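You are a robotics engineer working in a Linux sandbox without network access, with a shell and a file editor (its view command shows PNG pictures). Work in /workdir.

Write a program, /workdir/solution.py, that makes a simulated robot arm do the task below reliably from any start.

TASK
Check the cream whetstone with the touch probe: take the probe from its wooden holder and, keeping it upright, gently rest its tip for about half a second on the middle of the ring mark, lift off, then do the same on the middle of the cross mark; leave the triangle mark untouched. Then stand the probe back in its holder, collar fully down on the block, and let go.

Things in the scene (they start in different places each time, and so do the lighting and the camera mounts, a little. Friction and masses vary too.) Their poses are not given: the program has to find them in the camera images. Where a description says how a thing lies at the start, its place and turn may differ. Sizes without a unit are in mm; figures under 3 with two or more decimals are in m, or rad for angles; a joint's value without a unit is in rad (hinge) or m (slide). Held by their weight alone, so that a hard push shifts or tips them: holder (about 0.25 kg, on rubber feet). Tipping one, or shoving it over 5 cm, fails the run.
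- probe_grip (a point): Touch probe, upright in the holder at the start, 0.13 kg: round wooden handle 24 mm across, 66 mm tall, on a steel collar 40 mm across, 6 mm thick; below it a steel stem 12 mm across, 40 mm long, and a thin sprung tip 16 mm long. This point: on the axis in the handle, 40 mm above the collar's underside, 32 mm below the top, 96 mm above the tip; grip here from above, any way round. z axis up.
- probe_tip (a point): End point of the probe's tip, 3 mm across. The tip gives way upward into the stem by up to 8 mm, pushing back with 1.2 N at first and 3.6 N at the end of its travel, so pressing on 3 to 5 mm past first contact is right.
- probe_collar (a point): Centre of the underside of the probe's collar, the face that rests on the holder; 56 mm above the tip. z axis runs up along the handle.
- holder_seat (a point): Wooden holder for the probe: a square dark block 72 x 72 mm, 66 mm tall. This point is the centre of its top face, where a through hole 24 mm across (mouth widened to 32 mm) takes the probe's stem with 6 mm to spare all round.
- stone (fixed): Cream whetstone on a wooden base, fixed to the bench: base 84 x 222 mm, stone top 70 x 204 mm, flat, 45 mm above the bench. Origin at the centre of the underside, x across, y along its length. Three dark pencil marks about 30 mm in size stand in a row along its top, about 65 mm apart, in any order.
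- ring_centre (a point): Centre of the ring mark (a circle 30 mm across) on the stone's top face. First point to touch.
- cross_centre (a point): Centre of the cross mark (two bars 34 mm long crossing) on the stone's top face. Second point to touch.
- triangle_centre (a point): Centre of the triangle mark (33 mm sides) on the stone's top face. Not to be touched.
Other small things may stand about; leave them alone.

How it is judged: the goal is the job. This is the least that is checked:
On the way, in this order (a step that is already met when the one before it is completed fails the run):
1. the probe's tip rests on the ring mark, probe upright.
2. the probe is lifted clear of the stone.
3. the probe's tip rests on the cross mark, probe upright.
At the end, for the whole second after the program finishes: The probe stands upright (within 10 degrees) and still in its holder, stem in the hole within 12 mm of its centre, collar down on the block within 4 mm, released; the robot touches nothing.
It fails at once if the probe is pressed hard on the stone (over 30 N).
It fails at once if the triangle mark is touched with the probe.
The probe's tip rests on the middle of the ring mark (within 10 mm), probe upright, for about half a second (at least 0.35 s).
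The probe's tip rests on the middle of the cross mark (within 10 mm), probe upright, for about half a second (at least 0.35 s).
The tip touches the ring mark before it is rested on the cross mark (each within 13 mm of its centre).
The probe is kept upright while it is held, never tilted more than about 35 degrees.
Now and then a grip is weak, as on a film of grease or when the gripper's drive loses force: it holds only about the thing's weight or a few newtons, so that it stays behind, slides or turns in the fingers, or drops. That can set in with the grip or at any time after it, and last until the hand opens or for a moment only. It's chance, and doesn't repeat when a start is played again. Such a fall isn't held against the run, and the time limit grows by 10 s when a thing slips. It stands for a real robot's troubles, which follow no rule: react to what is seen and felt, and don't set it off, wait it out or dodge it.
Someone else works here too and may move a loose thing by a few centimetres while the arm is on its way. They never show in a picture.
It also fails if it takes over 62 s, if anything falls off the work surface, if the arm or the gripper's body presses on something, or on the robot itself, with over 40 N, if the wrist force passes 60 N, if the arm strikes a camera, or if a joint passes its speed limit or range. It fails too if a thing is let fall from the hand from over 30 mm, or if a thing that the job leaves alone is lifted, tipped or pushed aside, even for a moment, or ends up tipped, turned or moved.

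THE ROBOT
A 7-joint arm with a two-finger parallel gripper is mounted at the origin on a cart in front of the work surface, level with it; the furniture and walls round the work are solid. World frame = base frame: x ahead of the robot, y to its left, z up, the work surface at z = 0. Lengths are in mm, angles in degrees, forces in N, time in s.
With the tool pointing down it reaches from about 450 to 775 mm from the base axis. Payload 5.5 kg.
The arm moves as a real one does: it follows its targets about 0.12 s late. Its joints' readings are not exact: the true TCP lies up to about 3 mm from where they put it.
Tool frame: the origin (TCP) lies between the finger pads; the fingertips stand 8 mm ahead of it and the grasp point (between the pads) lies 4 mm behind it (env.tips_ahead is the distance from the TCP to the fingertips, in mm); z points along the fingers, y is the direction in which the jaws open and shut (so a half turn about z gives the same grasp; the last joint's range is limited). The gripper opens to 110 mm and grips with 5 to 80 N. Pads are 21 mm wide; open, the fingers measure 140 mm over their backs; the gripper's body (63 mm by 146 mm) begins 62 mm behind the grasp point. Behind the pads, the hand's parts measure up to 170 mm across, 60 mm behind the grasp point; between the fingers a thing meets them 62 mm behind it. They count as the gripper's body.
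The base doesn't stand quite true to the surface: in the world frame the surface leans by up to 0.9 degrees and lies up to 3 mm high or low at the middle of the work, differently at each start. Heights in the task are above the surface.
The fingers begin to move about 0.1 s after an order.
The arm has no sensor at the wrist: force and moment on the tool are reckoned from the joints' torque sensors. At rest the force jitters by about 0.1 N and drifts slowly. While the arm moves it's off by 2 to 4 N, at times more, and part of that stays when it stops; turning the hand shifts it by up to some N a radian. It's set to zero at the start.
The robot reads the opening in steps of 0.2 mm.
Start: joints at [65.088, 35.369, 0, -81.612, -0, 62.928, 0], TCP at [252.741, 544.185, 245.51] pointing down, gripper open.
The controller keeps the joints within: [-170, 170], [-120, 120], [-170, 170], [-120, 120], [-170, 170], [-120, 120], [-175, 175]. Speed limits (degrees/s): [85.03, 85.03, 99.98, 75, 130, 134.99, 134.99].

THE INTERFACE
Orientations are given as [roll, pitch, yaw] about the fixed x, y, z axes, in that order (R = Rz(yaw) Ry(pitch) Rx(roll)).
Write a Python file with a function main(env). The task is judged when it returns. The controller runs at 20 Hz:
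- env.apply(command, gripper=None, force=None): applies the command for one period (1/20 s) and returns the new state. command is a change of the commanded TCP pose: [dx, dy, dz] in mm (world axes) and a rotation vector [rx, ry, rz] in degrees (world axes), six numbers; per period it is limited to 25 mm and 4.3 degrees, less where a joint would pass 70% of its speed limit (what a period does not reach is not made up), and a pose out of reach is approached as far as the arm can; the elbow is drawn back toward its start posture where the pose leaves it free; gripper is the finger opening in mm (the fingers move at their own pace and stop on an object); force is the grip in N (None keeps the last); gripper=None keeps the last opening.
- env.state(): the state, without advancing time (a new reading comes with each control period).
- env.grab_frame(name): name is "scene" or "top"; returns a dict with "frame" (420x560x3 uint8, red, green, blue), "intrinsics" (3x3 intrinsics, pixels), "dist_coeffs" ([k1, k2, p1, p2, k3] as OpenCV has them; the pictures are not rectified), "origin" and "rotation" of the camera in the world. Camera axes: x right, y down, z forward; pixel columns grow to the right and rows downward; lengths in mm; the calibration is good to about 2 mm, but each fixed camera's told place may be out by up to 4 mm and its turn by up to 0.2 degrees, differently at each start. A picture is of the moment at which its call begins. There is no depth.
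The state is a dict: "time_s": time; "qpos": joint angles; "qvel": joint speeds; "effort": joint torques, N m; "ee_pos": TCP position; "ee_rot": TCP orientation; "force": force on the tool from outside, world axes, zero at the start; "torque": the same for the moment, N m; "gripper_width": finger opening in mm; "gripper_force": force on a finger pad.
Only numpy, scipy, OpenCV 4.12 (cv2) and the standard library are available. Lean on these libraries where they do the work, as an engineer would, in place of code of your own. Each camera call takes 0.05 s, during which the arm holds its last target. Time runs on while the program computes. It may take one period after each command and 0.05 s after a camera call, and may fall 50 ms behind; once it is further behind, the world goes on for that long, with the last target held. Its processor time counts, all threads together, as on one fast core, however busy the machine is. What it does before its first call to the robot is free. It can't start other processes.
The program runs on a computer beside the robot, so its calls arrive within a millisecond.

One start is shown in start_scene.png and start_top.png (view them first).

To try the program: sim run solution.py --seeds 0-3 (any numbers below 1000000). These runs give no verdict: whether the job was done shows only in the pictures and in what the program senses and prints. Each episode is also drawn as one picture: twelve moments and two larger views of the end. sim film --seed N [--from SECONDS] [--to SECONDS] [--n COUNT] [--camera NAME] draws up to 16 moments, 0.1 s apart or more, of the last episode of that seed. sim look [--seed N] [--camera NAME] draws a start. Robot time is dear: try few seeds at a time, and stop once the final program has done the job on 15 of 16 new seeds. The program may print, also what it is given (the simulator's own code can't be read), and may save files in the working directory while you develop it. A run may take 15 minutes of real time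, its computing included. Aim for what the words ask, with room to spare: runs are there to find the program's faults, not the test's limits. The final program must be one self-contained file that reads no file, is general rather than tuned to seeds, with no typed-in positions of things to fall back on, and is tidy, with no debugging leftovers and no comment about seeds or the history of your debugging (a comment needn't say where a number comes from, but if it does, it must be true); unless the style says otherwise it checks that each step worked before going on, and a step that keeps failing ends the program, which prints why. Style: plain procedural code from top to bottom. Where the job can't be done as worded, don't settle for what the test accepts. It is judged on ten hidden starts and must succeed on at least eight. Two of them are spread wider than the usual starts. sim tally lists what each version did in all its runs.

View /workdir/start_scene.png

View /workdir/start_top.png

```bash
cd /workdir; ls -la; sim --help; nproc; python3 -V
```

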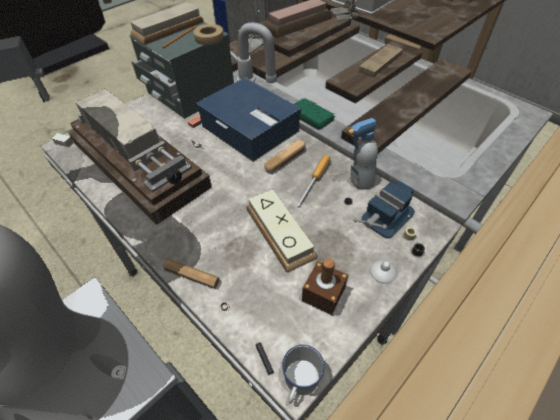

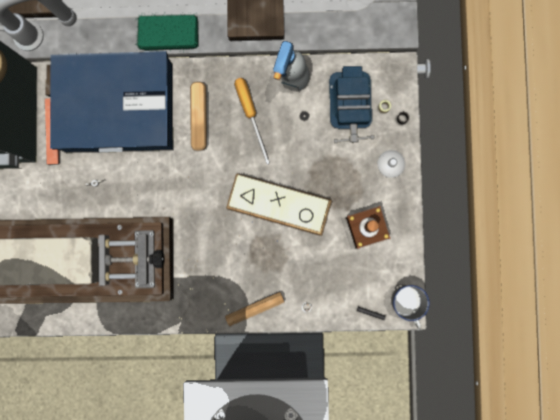

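```text
total 664
drwxr-xr-x  3 agent agent   4096 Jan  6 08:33 .
drwxr-xr-x 23 root  root    4096 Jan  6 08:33 ..
drwxr-xr-x  2 agent agent   4096 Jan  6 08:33 pics
-rw-r--r--  1 agent agent 387410 Jan  1  1970 start_scene.png
-rw-r--r--  1 agent agent 274567 Jan  1  1970 start_top.png
usage: sim [-h] {run,look,film,tally} ...

positional arguments:
  {run,look,film,tally}

options:
  -h, --help            show this help message and exit
4
Python 3.13.15
```

```bash
cd /workdir; sim run --help; sim look --help; sim film --help; sim look --seed 1; sim look --seed 2 --camera top; ls pics
```

```text
usage: sim run [-h] [--seeds SEEDS] [--film] program

positional arguments:
  program

options:
  -h, --help     show this help message and exit
  --seeds SEEDS
  --film
usage: sim look [-h] [--seed SEED] [--camera CAMERA]

options:
  -h, --help       show this help message and exit
  --seed SEED
  --camera CAMERA
usage: sim film [-h] [--seed SEED] [--from START] [--to STOP] [--n N]
                [--camera CAMERA]

options:
  -h, --help       show this help message and exit
  --seed SEED
  --from START
  --to STOP
  --n N
  --camera CAMERA
picture: /workdir/pics/look_1.png
picture: /workdir/pics/look_2.png
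look_1.png
look_2.png
```

```bash
cd /workdir; mkdir -p data; cat > cap.py <<'E'
import numpy as np, pickle, os, time
def main(env):
    d={n:env.grab_frame(n) for n in ("scene","top")}
    d['top2']=env.grab_frame('top')
    d['state']=env.state()
    k=len([f for f in os.listdir('/workdir/data') if f.startswith('s')])
    pickle.dump(d,open('/workdir/data/s%d.pkl'%time.time_ns(),'wb'))
    print(d['state']); print(env.tips_ahead, [a for a in dir(env) if a[0]!='_'])
    for n in ("scene","top"):
        print({k:v for k,v in d[n].items() if k!='frame'})
E
sim run cap.py --seeds 0-1; ls data pics
```

View /workdir/pics/look_1.png

```text
seed 0: ran (1.45 s)
  peaks (forces smoothed over 0.04 s; joint_speed as a share of its limit): {'wrist_N': 0.03, 'joint_speed': 0.0}
  printed:
    {'time_s': 0.15, 'qpos': array([ 6.50883947e+01,  3.53687487e+01, -4.27395342e-05, -8.16117957e+01,
           -3.65934889e-04,  6.29279571e+01,  7.72497719e-05]), 'qvel': array([-1.93668041e-02, -1.46296088e-02, -9.63089035e-05, -2.86255911e-02,
           -6.77226204e-04, -1.13377430e-02, -1.35614069e-02]), 'effort': array([-2.30157661e-01, -6.04502522e+01, -6.12643895e-01,  2.45552843e+01,
           -6.22156390e-01,  1.12017946e-02,  7.24786822e-03]), 'ee_pos': array([252.74005725, 544.18848447, 245.51151121]), 'ee_rot': array([-1.79999649e+02,  9.14985179e-02, -1.14911551e+02]), 'force': array([-0.02319517,  0.06184681, -0.06505011]), 'torque': array([ 0.00884251,  0.00401006, -0.00144498]), 'gripper_force': 0.0, 'gripper_width': 110.594}
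    8.0 ['Unreachable', 'apply', 'grab_frame', 'state', 'tips_ahead']
    {'intrinsics': array([[373.7834262 ,   0.        , 284.23465783],
           [  0.        , 373.7834262 , 214.18445987],
           [  0.        ,   0.        ,   1.        ]]), 'dist_coeffs': array([-0.03276013,  0.        ,  0.        ,  0.        ,  0.        ]), 'origin': array([ 142.59972391, -494.70002844,  727.77643936]), 'rotation': array([-139.99473541,    1.58196042,  -45.69949022])}
    {'intrinsics': array([[642.44366746,   0.        , 286.2994049 ],
           [  0.        , 642.44366746, 213.0331518 ],
           [  0.        ,   0.        ,   1.        ]]), 'dist_coeffs': array([-0.03349438,  0.        ,  0.        ,  0.        ,  0.        ]), 'origin': array([ 452.35172581,  -87.27566201, 1403.68299886]), 'rotation': array([-176.16682883,    0.37778528,  -89.76478503])}
seed 1: ran (1.45 s)
  peaks (forces smoothed over 0.04 s; joint_speed as a share of its limit): {'wrist_N': 0.03, 'joint_speed': 0.0}
  printed:
    {'time_s': 0.15, 'qpos': array([ 6.50877627e+01,  3.53681453e+01,  6.93686782e-05, -8.16121307e+01,
           -1.48849787e-04,  6.29282041e+01,  5.70899185e-06]), 'qvel': array([ 0.0081906 , -0.03072636, -0.01133311,  0.00153916,  0.01387408,
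           -0.01115012,  0.01511745]), 'effort': array([-6.68959129e-01, -5.99936527e+01, -8.61919754e-01,  2.47625104e+01,
           -6.93631456e-01,  2.50434050e-02,  2.18296596e-02]), 'ee_pos': array([252.7431134 , 544.18413892, 245.51574122]), 'ee_rot': array([-1.79999908e+02,  9.15198861e-02, -1.14912119e+02]), 'force': array([ 0.07945282, -0.01507602,  0.04032008]), 'torque': array([-0.00508464, -0.00067769, -0.00799484]), 'gripper_force': 0.0, 'gripper_width': 110.594}
    8.0 ['Unreachable', 'apply', 'grab_frame', 'state', 'tips_ahead']
    {'intrinsics': array([[373.7834262 ,   0.        , 284.23465783],
           [  0.        , 373.7834262 , 214.18445987],
           [  0.        ,   0.        ,   1.        ]]), 'dist_coeffs': array([-0.03276013,  0.        ,  0.        ,  0.        ,  0.        ]), 'origin': array([ 166.85030045, -470.20588171,  737.65771889]), 'rotation': array([-140.07289179,    0.61936914,  -45.50616251])}
    {'intrinsics': array([[642.44366746,   0.        , 286.2994049 ],
           [  0.        , 642.44366746, 213.0331518 ],
           [  0.        ,   0.        ,   1.        ]]), 'dist_coeffs': array([-0.03349438,  0.        ,  0.        ,  0.        ,  0.        ]), 'origin': array([ 471.60515693,  -85.85358658, 1398.69438903]), 'rotation': array([-178.27625705,   -0.46656444,  -91.10487431])}
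2 run
data:
s1799224889715023460.pkl
s1799224890493621067.pkl

pics:
look_1.png
look_2.png
```

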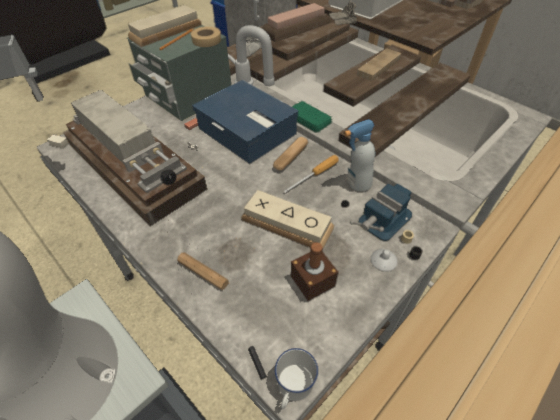

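```bash
cd /workdir; sed -i '/print/d;/for n in ("scene","top"):$/d' cap.py; sim run cap.py --seeds 2-15 | tail -3; cat > m.py <<'E'
import pickle,glob,cv2,numpy as np
D=[pickle.load(open(f,'rb')) for f in sorted(glob.glob('data/s*.pkl'))]
for n,(x0,y0,x1,y1) in (('top',(170,100,450,340)),('scene',(180,140,460,380))):
    t=[cv2.resize(d[n]['frame'][y0:y1,x0:x1,::-1],None,fx=1.6,fy=1.6,interpolation=cv2.INTER_CUBIC) for d in D]
    cv2.imwrite(f'pics/m_{n}.png',np.vstack([np.hstack(t[i:i+4]) for i in range(0,16,4)]))
d=D[0]; print(np.std(d['top']['frame'].astype(float)-d['top2']['frame']))
E
python3 m.py
```

View /workdir/pics/m_top.png

View /workdir/pics/m_scene.png

```text
seed 15: ran (1.45 s)
  peaks (forces smoothed over 0.04 s; joint_speed as a share of its limit): {'wrist_N': 0.03, 'joint_speed': 0.0}
14 run
0.7355589562222973
```

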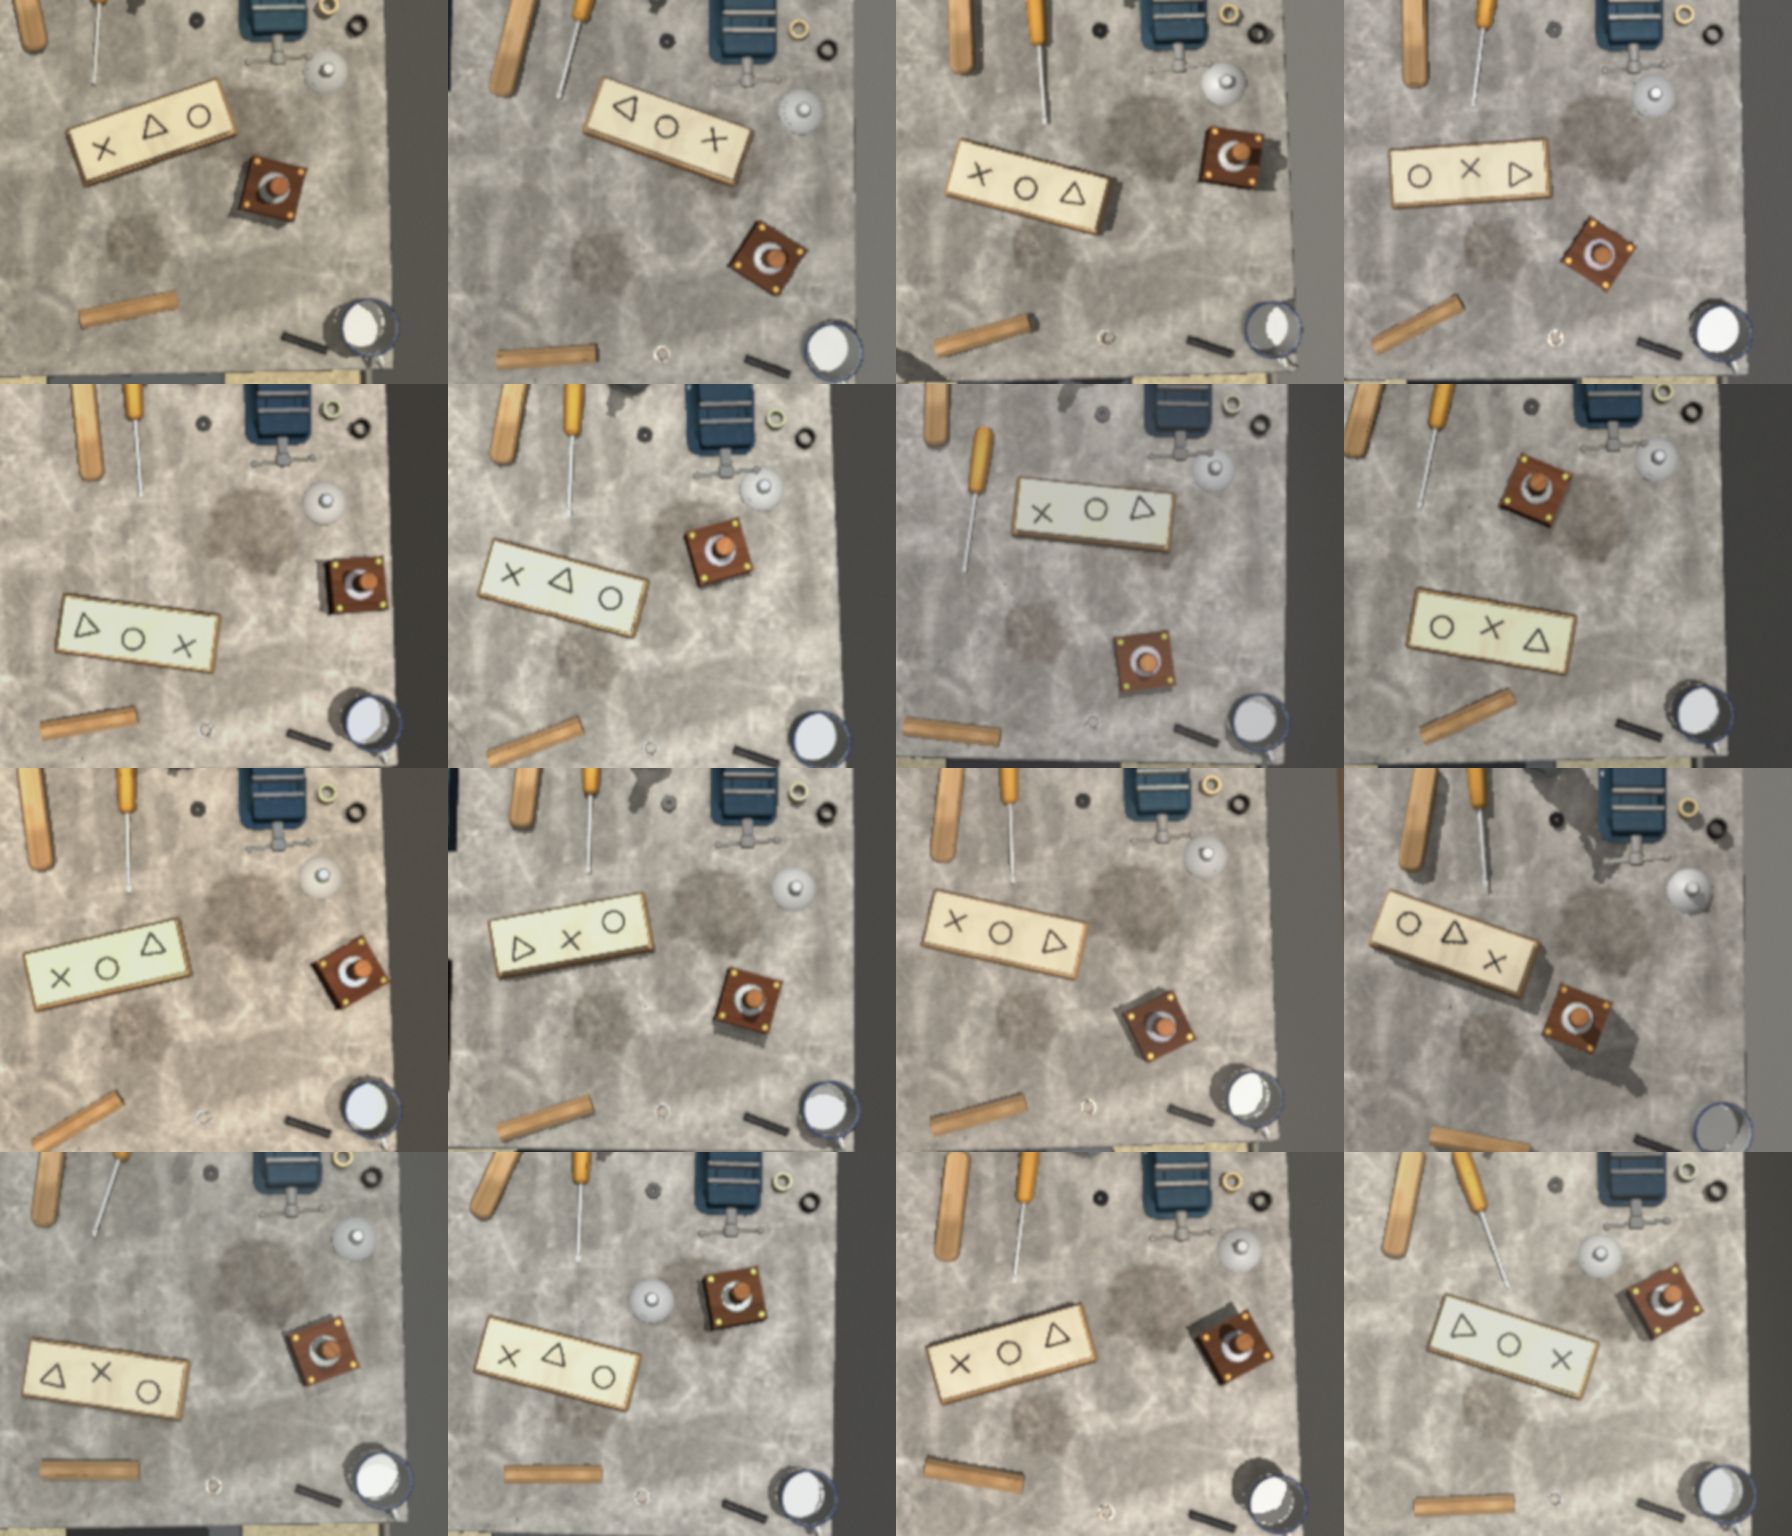

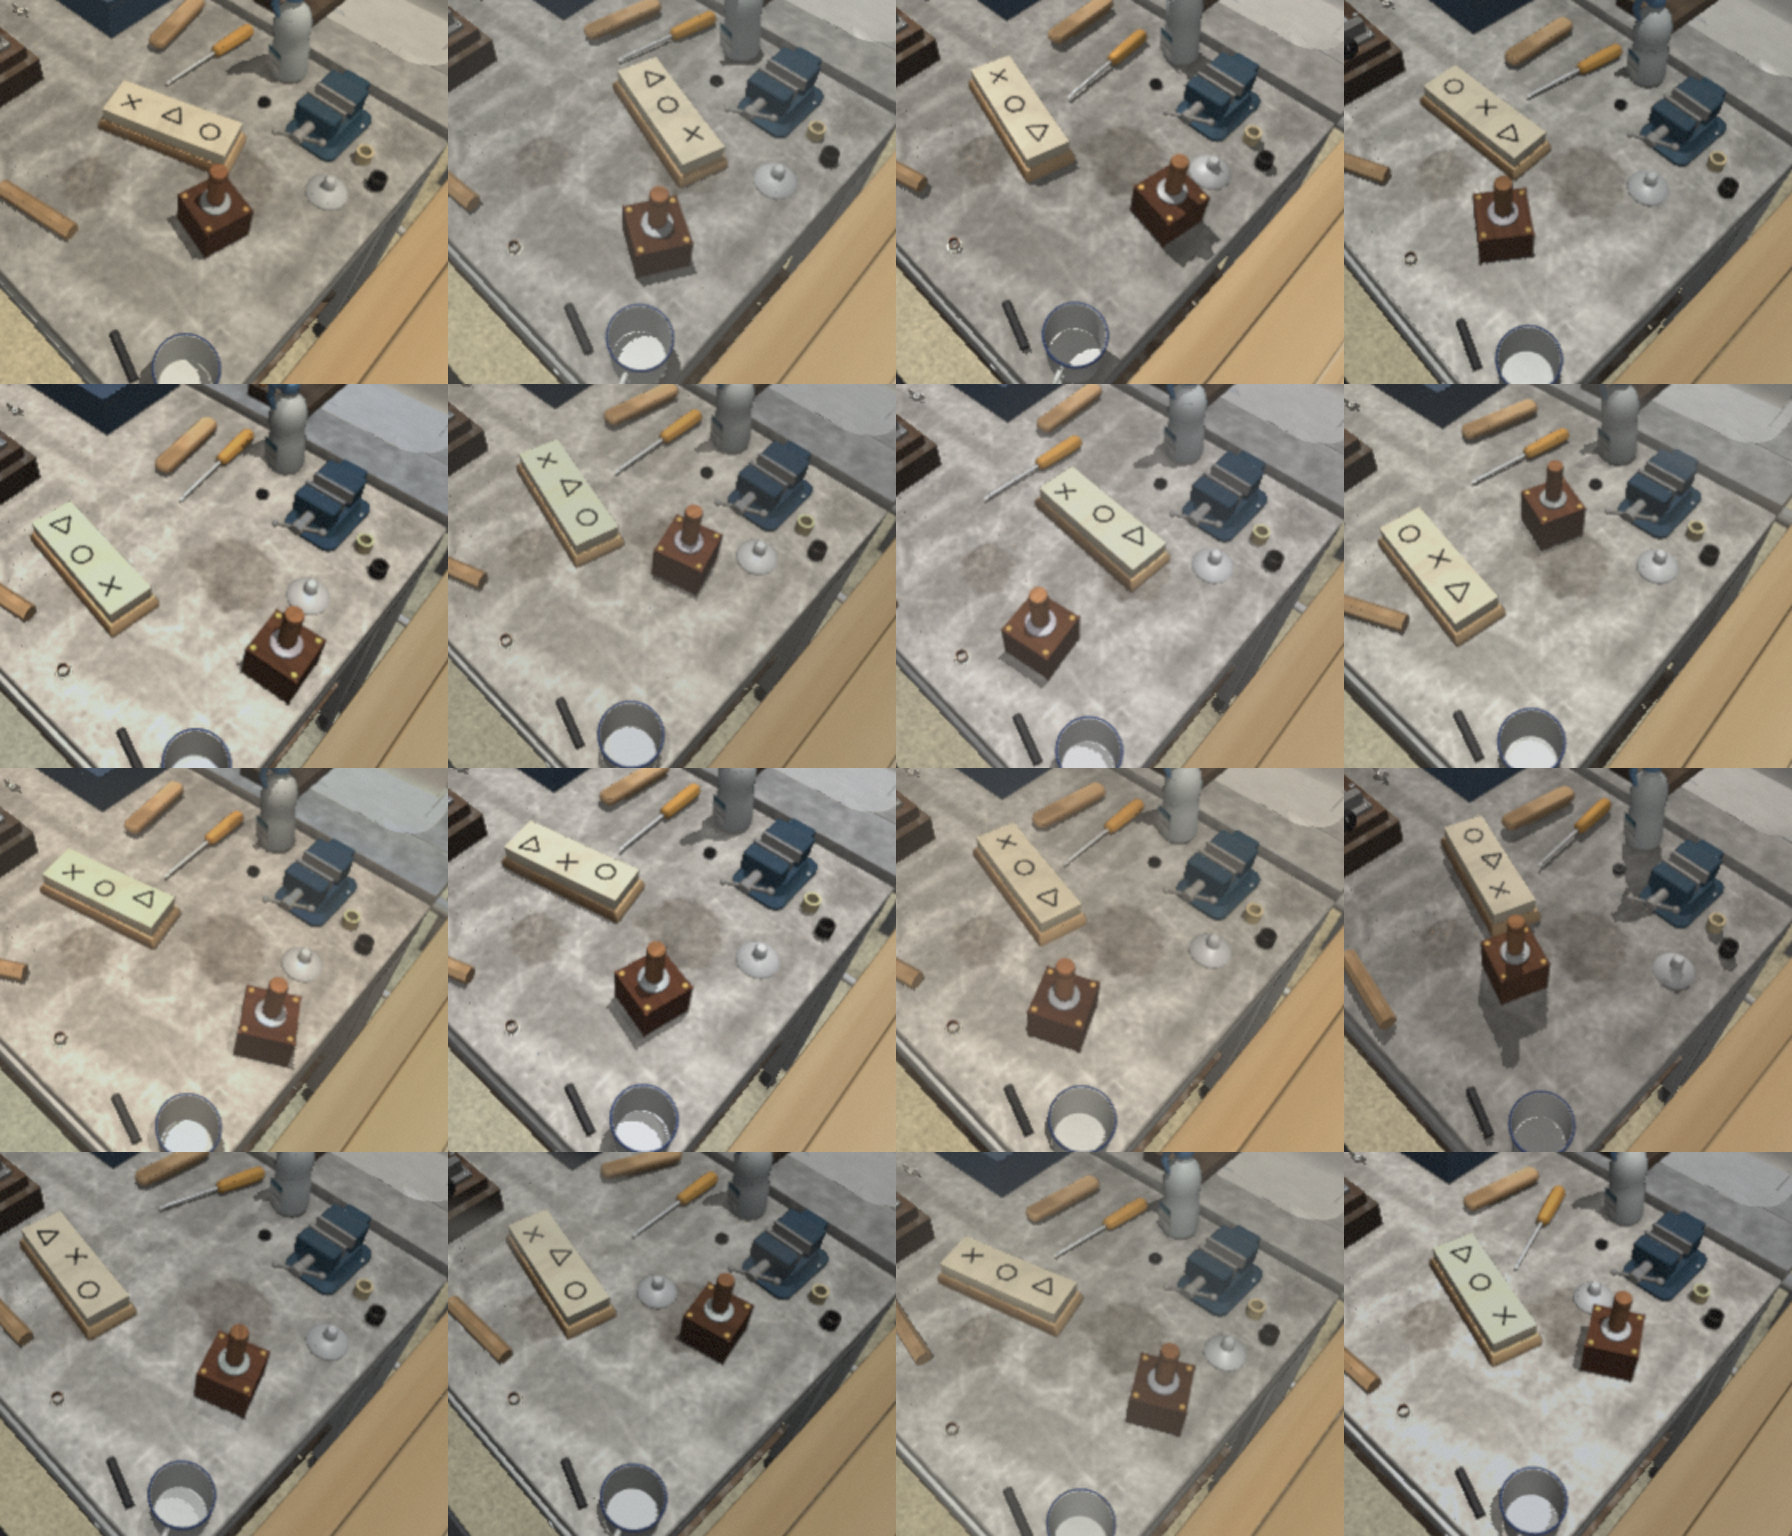

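```bash
cd /workdir; cat > m2.py <<'E'
import pickle,glob,cv2,numpy as np
from scipy.spatial.transform import Rotation as R
D=[pickle.load(open(f,'rb')) for f in sorted(glob.glob('data/s*.pkl'))]
def proj(c,P):
    q=(P-c['origin'])@R.from_euler('xyz',c['rotation'],degrees=True).as_matrix()
    u=q[...,:2]/q[...,2:]; u=u*(1+c['dist_coeffs'][0]*(u**2).sum(-1,keepdims=True))
    K=c['intrinsics']; return u*K[0,0]+K[:2,2]
def rect(c,z,x0,x1,y0,y1,s):
    X,Y=np.meshgrid(np.arange(x0,x1,s),np.arange(y0,y1,s),indexing='ij')
    uv=proj(c,np.dstack([X,Y,0*X+z])).astype(np.float32)
    return cv2.remap(c['frame'],uv,None,cv2.INTER_CUBIC)
rows=[]
for i in (0,11):
    rows.append(np.hstack([rect(D[i][n],66,400,750,-350,100,.5) for n in('top','scene')]))
cv2.imwrite('pics/r.png',np.vstack(rows)[...,::-1])
E
python3 m2.py
```

View /workdir/pics/r.png

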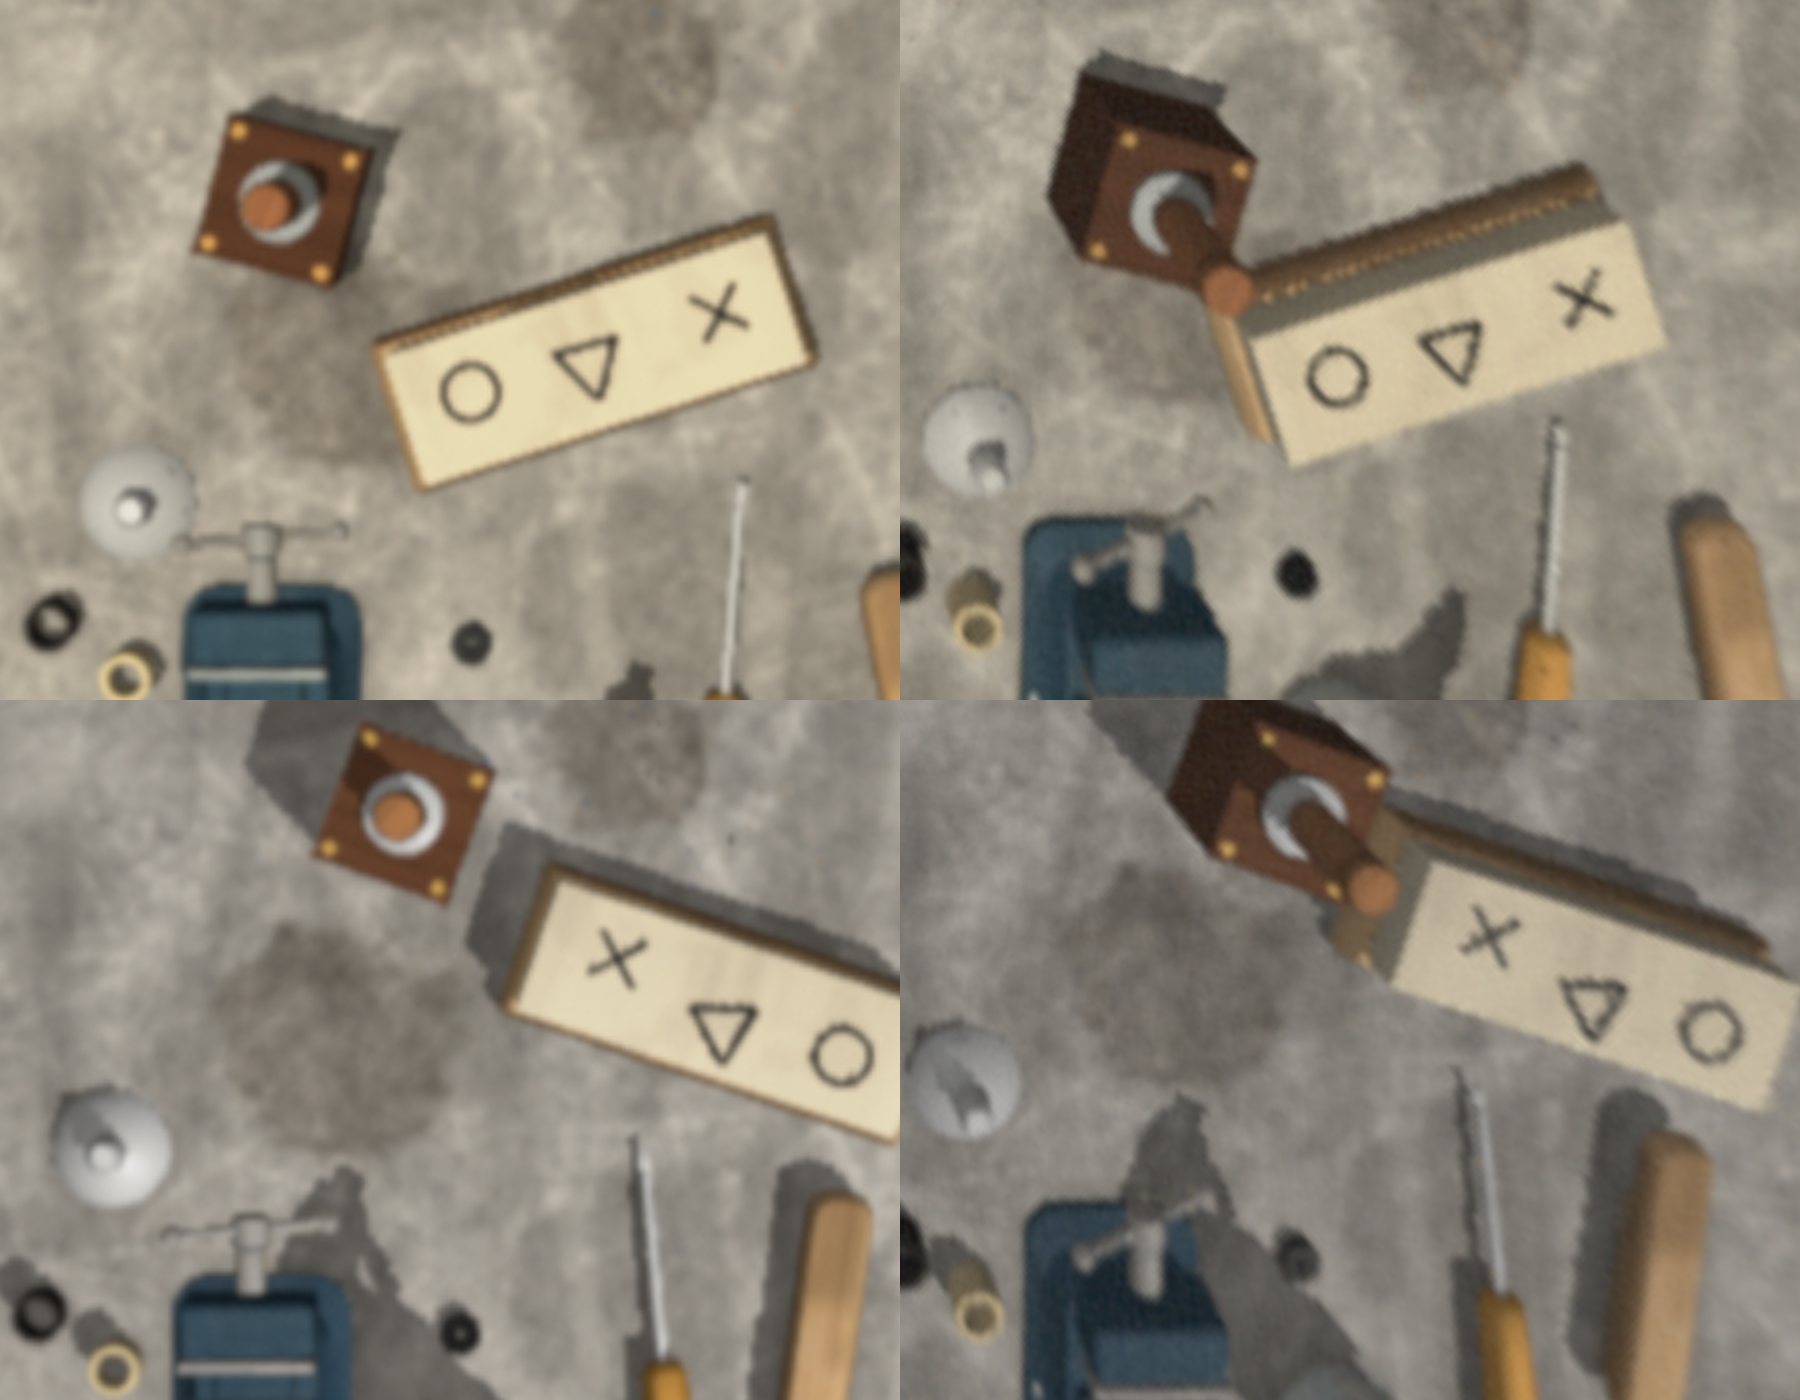

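```bash
cd /workdir; cat > vis.py <<'E'
import itertools
import cv2
import numpy as np
from scipy.spatial.transform import Rotation

cv2.setNumThreads(1)
STONE_TOP = 45.0
HOLDER_TOP = 66.0
STUD_SPACING = 58.0
MARK_SPACING = 65.0

def project(view, points):
    """Pixels at which world points appear."""
    turn = Rotation.from_euler("xyz", view["rotation"], degrees=True).as_matrix()
    local = (points - view["origin"]) @ turn
    ray = local[..., :2] / local[..., 2:]
    k1, k2, _, _, k3 = view["dist_coeffs"]
    r2 = (ray ** 2).sum(-1, keepdims=True)
    matrix = view["intrinsics"]
    return ray * (1 + r2 * (k1 + r2 * (k2 + r2 * k3))) * np.diag(matrix)[:2] + matrix[:2, 2]

def plan_view(view, corner, size, height):
    x, y = np.mgrid[:size[0], :size[1]]
    pixels = project(view, np.dstack([x + corner[0], y + corner[1], np.full(x.shape, height)]))
    return cv2.remap(view["frame"], pixels.astype(np.float32), None, cv2.INTER_CUBIC).astype(np.float32)

def blur(image, sigma):
    return cv2.GaussianBlur(image, (0, 0), sigma)

def peaks(score, least, apart):
    top = (score >= cv2.dilate(score, np.ones((apart, apart), np.uint8))) & (score > least)
    found = []
    for i, j in np.argwhere(top[1:-1, 1:-1]) + 1:
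        before = np.array([score[i - 1, j], score[i, j - 1]])
        after = np.array([score[i + 1, j], score[i, j + 1]])
        shift = (after - before) / (2 * (2 * score[i, j] - before - after) + 1e-9)
        found.append((score[i, j], np.array([i, j]) + shift))
    return sorted(found, key=lambda peak: -peak[0])

def polygon(sides, radius, angle):
    a = np.radians(angle) + np.arange(sides) * 2 * np.pi / sides
    return radius * np.column_stack([np.cos(a), np.sin(a)])

def drawing(strokes):
    canvas = np.zeros((49 * 5, 49 * 5), np.uint8)
    cv2.polylines(canvas, [np.int32(np.round(s * 5 + 122)) for s in strokes], True, 255, 12)
    return blur(cv2.resize(canvas, (49, 49), interpolation=cv2.INTER_AREA).astype(np.float32), 1.6)

TEMPLATES = {
    "ring": [drawing([polygon(48, 15, 0)])],
    "cross": [drawing([polygon(2, 17, a), polygon(2, 17, a + 90)]) for a in range(0, 90, 10)],
    "triangle": [drawing([polygon(3, 19, a)]) for a in range(0, 120, 10)],
}

def find_marks(view, corner, size):
    dark = -np.log(plan_view(view, corner, size, STONE_TOP)[..., 1] + 10)
    ink = cv2.morphologyEx(dark, cv2.MORPH_TOPHAT, np.ones((11, 11), np.uint8))
    candidates = []
    for templates in TEMPLATES.values():
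        score = np.max([cv2.matchTemplate(ink, t, cv2.TM_CCOEFF_NORMED) for t in templates], axis=0)
        candidates.append(peaks(score, 0.4, 21)[:5])
        print([round(float(c[0]),2) for c in candidates[-1]],end='')
    best, marks = 0, None
    for trio in itertools.product(*candidates):
        places = np.array([place for _, place in trio])
        gaps = np.sort([np.linalg.norm(a - b) for a, b in itertools.combinations(places, 2)])
        total = sum(score for score, _ in trio)
        if total > best and np.allclose(gaps, MARK_SPACING * np.array([1, 1, 2]), atol=20):
            best, marks = total, places + 24 + corner
    return marks

def redness(image):
    return (image[..., 0] - image[..., 1]) / (image[..., 0] + image[..., 1] + 10)

def find_holder(view, corner, size):
    image = plan_view(view, corner, size, HOLDER_TOP)
    yellow = np.log(np.maximum(image[..., 0] + image[..., 1] - image[..., 2], 0) + 20)
    spots = blur(yellow, 2) - cv2.morphologyEx(blur(yellow, 2), cv2.MORPH_OPEN, np.ones((13, 13), np.uint8))
    red = blur(redness(image), 1.5)
    studs=np.array([p for s,p in peaks(spots*(blur(red,5)>0.06), 0.15, 9)])
    return image, spots, red, studs
E
cat > t1.py <<'E'
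import pickle,glob,time
from vis import *
np.set_printoptions(precision=1,suppress=True,linewidth=200)
D=[pickle.load(open(f,'rb')) for f in sorted(glob.glob('data/s*.pkl'))]
T=[]
for d in D:
    t=time.time()
    a=find_marks(d['top'],(350,-420),(500,750)); b=find_marks(d['scene'],(350,-420),(500,750))
    print(); print('   ',a.ravel(),(b-a).ravel(),[round(np.linalg.norm(p-q)) for p,q in itertools.combinations(a,2)],round(time.time()-t,2))
for i in (0,2,6,11):
  row=[]
  for n in ('top','scene'):
    im,sp,red,st=find_holder(D[i][n],(400,-380),(350,330))
    for p in st: cv2.circle(im,(int(p[1]),int(p[0])),6,(0,255,0))
    row+=[im,np.dstack([sp*300]*3),np.dstack([red*800]*3)]
  T.append(np.hstack(row))
cv2.imwrite('pics/r.png',np.vstack(T)[...,::-1].clip(0,255).astype(np.uint8))
E
python3 t1.py
```

View /workdir/pics/r.png

```text
[0.89, 0.55, 0.48, 0.48, 0.45][0.93, 0.68, 0.66, 0.65, 0.64][0.94, 0.62, 0.58, 0.56, 0.56][0.86, 0.47, 0.46, 0.46, 0.44][0.93, 0.67, 0.66, 0.66, 0.63][0.92, 0.58, 0.58, 0.54, 0.53]
    [ 598.1 -115.3  557.6   11.1  583.5  -54.9] [ 3.6 -5.4  3.8 -5.5  3.6 -5.7] [133, 62, 71] 0.31
[0.87, 0.47, 0.47, 0.46, 0.44][0.97, 0.7, 0.68, 0.67, 0.65][0.96, 0.65, 0.6, 0.55, 0.55][0.9, 0.5, 0.47, 0.45, 0.44][0.96, 0.71, 0.67, 0.65, 0.64][0.94, 0.57, 0.55, 0.54, 0.54]
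    [ 616.3 -119.9  599.7 -182.9  641.7  -67.5] [-1.6  1.4 -2.4  0.6 -1.3  2.1] [65, 58, 123] 0.27
[0.89, 0.48, 0.46, 0.46, 0.46][0.95, 0.7, 0.68, 0.66, 0.65][0.97, 0.58, 0.56, 0.56, 0.55][0.88, 0.5, 0.45, 0.44, 0.44][0.93, 0.68, 0.67, 0.66, 0.65][0.96, 0.54, 0.53, 0.53, 0.53]
    [519.6 -14.1 541.2  47.7 507.7 -77.4] [-5.2  2.  -4.7  3.  -5.6  1.8] [65, 64, 130] 0.26
[0.89, 0.49, 0.47, 0.46, 0.45][0.96, 0.68, 0.67, 0.65, 0.65][0.97, 0.62, 0.56, 0.56, 0.56][0.88, 0.5, 0.49, 0.45, 0.43][0.93, 0.66, 0.66, 0.66, 0.65][0.97, 0.56, 0.56, 0.54, 0.52]
    [531.6  59.4 541.5  -8.8 532.3 -71.4] [-1.1  1.8 -1.6  2.  -1.1  1.7] [69, 131, 63] 0.27
[0.9, 0.5, 0.5, 0.46, 0.45][0.95, 0.68, 0.68, 0.66, 0.65][0.98, 0.65, 0.6, 0.57, 0.56][0.92, 0.54, 0.45, 0.42, 0.42][0.96, 0.69, 0.68, 0.67, 0.67][0.97, 0.59, 0.57, 0.55, 0.55]
    [435.9 -19.9 425.2 -88.6 453.   43.1] [ 1.6  0.1  2.  -0.5  2.   0.8] [70, 65, 135] 0.27
[0.89, 0.49, 0.48, 0.44, 0.43][0.95, 0.69, 0.67, 0.66, 0.65][0.95, 0.62, 0.57, 0.56, 0.56][0.9, 0.45, 0.44, 0.43, 0.42][0.93, 0.67, 0.65, 0.62, 0.61][0.93, 0.61, 0.54, 0.54, 0.54]
    [507.8 -66.9 543.5  61.5 532.2  -5. ] [3.2 1.6 2.  1.8 2.5 1.4] [133, 66, 67] 0.27
[0.9, 0.49, 0.47, 0.47, 0.46][0.95, 0.67, 0.66, 0.66, 0.64][0.98, 0.64, 0.57, 0.55, 0.54][0.91, 0.53, 0.49, 0.48, 0.47][0.94, 0.68, 0.67, 0.66, 0.65][0.97, 0.55, 0.54, 0.53, 0.51]
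    [ 600.1 -115.8  592.9  -42.9  601.  -177.1] [2.8 4.5 3.2 4.7 2.8 4.4] [73, 61, 134] 0.27
[0.88, 0.49, 0.48, 0.47, 0.44][0.96, 0.67, 0.66, 0.64, 0.64][0.97, 0.64, 0.56, 0.55, 0.54][0.92, 0.48, 0.43, 0.41, 0.41][0.95, 0.65, 0.64, 0.64, 0.62][0.97, 0.56, 0.56, 0.54, 0.54]
    [ 440.4    3.2  438.9  -62.4  417.3 -121.2] [-2.5  1.  -3.1  0.1 -3.3 -0.2] [66, 127, 63] 0.29
[0.89, 0.5, 0.48, 0.45, 0.44][0.96, 0.68, 0.68, 0.67, 0.65][0.96, 0.63, 0.57, 0.57, 0.56][0.89, 0.48, 0.44, 0.42, 0.41][0.93, 0.68, 0.68, 0.67, 0.64][0.96, 0.6, 0.53, 0.53, 0.52]
    [514.4   7.  503.7  69.  542.3 -54.1] [4.4 1.4 4.2 0.8 4.5 1.4] [63, 67, 129] 0.27
[0.9, 0.49, 0.47, 0.47, 0.43][0.96, 0.69, 0.67, 0.67, 0.66][0.95, 0.61, 0.57, 0.56, 0.55][0.89, 0.48, 0.45, 0.45, 0.44][0.95, 0.69, 0.66, 0.65, 0.65][0.94, 0.56, 0.55, 0.54, 0.54]
    [571.2 -45.4 545.9  11.7 532.3  78.2] [-6.9  1.3 -7.2  1.7 -7.   2.1] [62, 130, 68] 0.27
[0.91, 0.47, 0.45, 0.45, 0.45][0.93, 0.68, 0.66, 0.65, 0.65][0.97, 0.65, 0.59, 0.55, 0.54][0.9, 0.47, 0.47, 0.46, 0.43][0.93, 0.67, 0.66, 0.65, 0.64][0.97, 0.56, 0.56, 0.54, 0.53]
    [552.   -2.  570.   58.8 536.2 -72.1] [3.3 3.2 4.1 3.8 2.9 3. ] [63, 72, 135] 0.27
[0.89, 0.48, 0.47, 0.46, 0.44][0.95, 0.69, 0.69, 0.68, 0.68][0.95, 0.56, 0.56, 0.56, 0.55][0.87, 0.47, 0.47, 0.43, 0.42][0.93, 0.67, 0.67, 0.67, 0.66][0.94, 0.54, 0.53, 0.52, 0.52]
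    [580.2  73.4 530.6 -40.8 565.5  12.8] [-0.7 -2.1 -0.5 -1.5 -0.7 -2.2] [125, 62, 64] 0.27
[0.92, 0.47, 0.45, 0.45, 0.43][0.95, 0.67, 0.64, 0.64, 0.64][0.95, 0.65, 0.6, 0.56, 0.56][0.89, 0.47, 0.46, 0.44, 0.4][0.9, 0.67, 0.67, 0.66, 0.64][0.94, 0.57, 0.56, 0.55, 0.55]
    [441.6 -31.8 468.9  30.  462.7  92.8] [-2.3  1.7 -2.2  1.8 -2.   2.2] [68, 126, 63] 0.26
[0.9, 0.47, 0.43, 0.43, 0.42][0.94, 0.68, 0.66, 0.65, 0.65][0.93, 0.63, 0.58, 0.56, 0.55][0.91, 0.5, 0.49, 0.44, 0.41][0.88, 0.68, 0.67, 0.66, 0.66][0.93, 0.59, 0.56, 0.56, 0.53]
    [471.9 -56.5 496.8  71.6 498.6   9.2] [ 0.1 -4.2 -0.9 -5.2 -0.4 -4.3] [130, 71, 62] 0.27
[0.9, 0.48, 0.47, 0.46, 0.44][0.92, 0.69, 0.66, 0.65, 0.64][0.94, 0.66, 0.62, 0.55, 0.55][0.89, 0.53, 0.45, 0.45, 0.44][0.92, 0.66, 0.63, 0.63, 0.62][0.94, 0.55, 0.53, 0.53, 0.53]
    [522.3  10.6 509.2  75.4 542.1 -51.6] [ 1.7 -1.1  1.5 -1.2  1.8 -0.6] [66, 65, 131] 0.27
[0.88, 0.53, 0.52, 0.5, 0.48][0.96, 0.67, 0.66, 0.65, 0.64][0.95, 0.65, 0.57, 0.56, 0.54][0.88, 0.48, 0.46, 0.45, 0.44][0.93, 0.71, 0.67, 0.63, 0.63][0.95, 0.61, 0.57, 0.52, 0.52]
    [ 514.2  -55.1  494.1 -123.7  536.3    5.7] [ 0.2 -5.5 -0.7 -5.9  1.  -5. ] [72, 65, 136] 0.27
```

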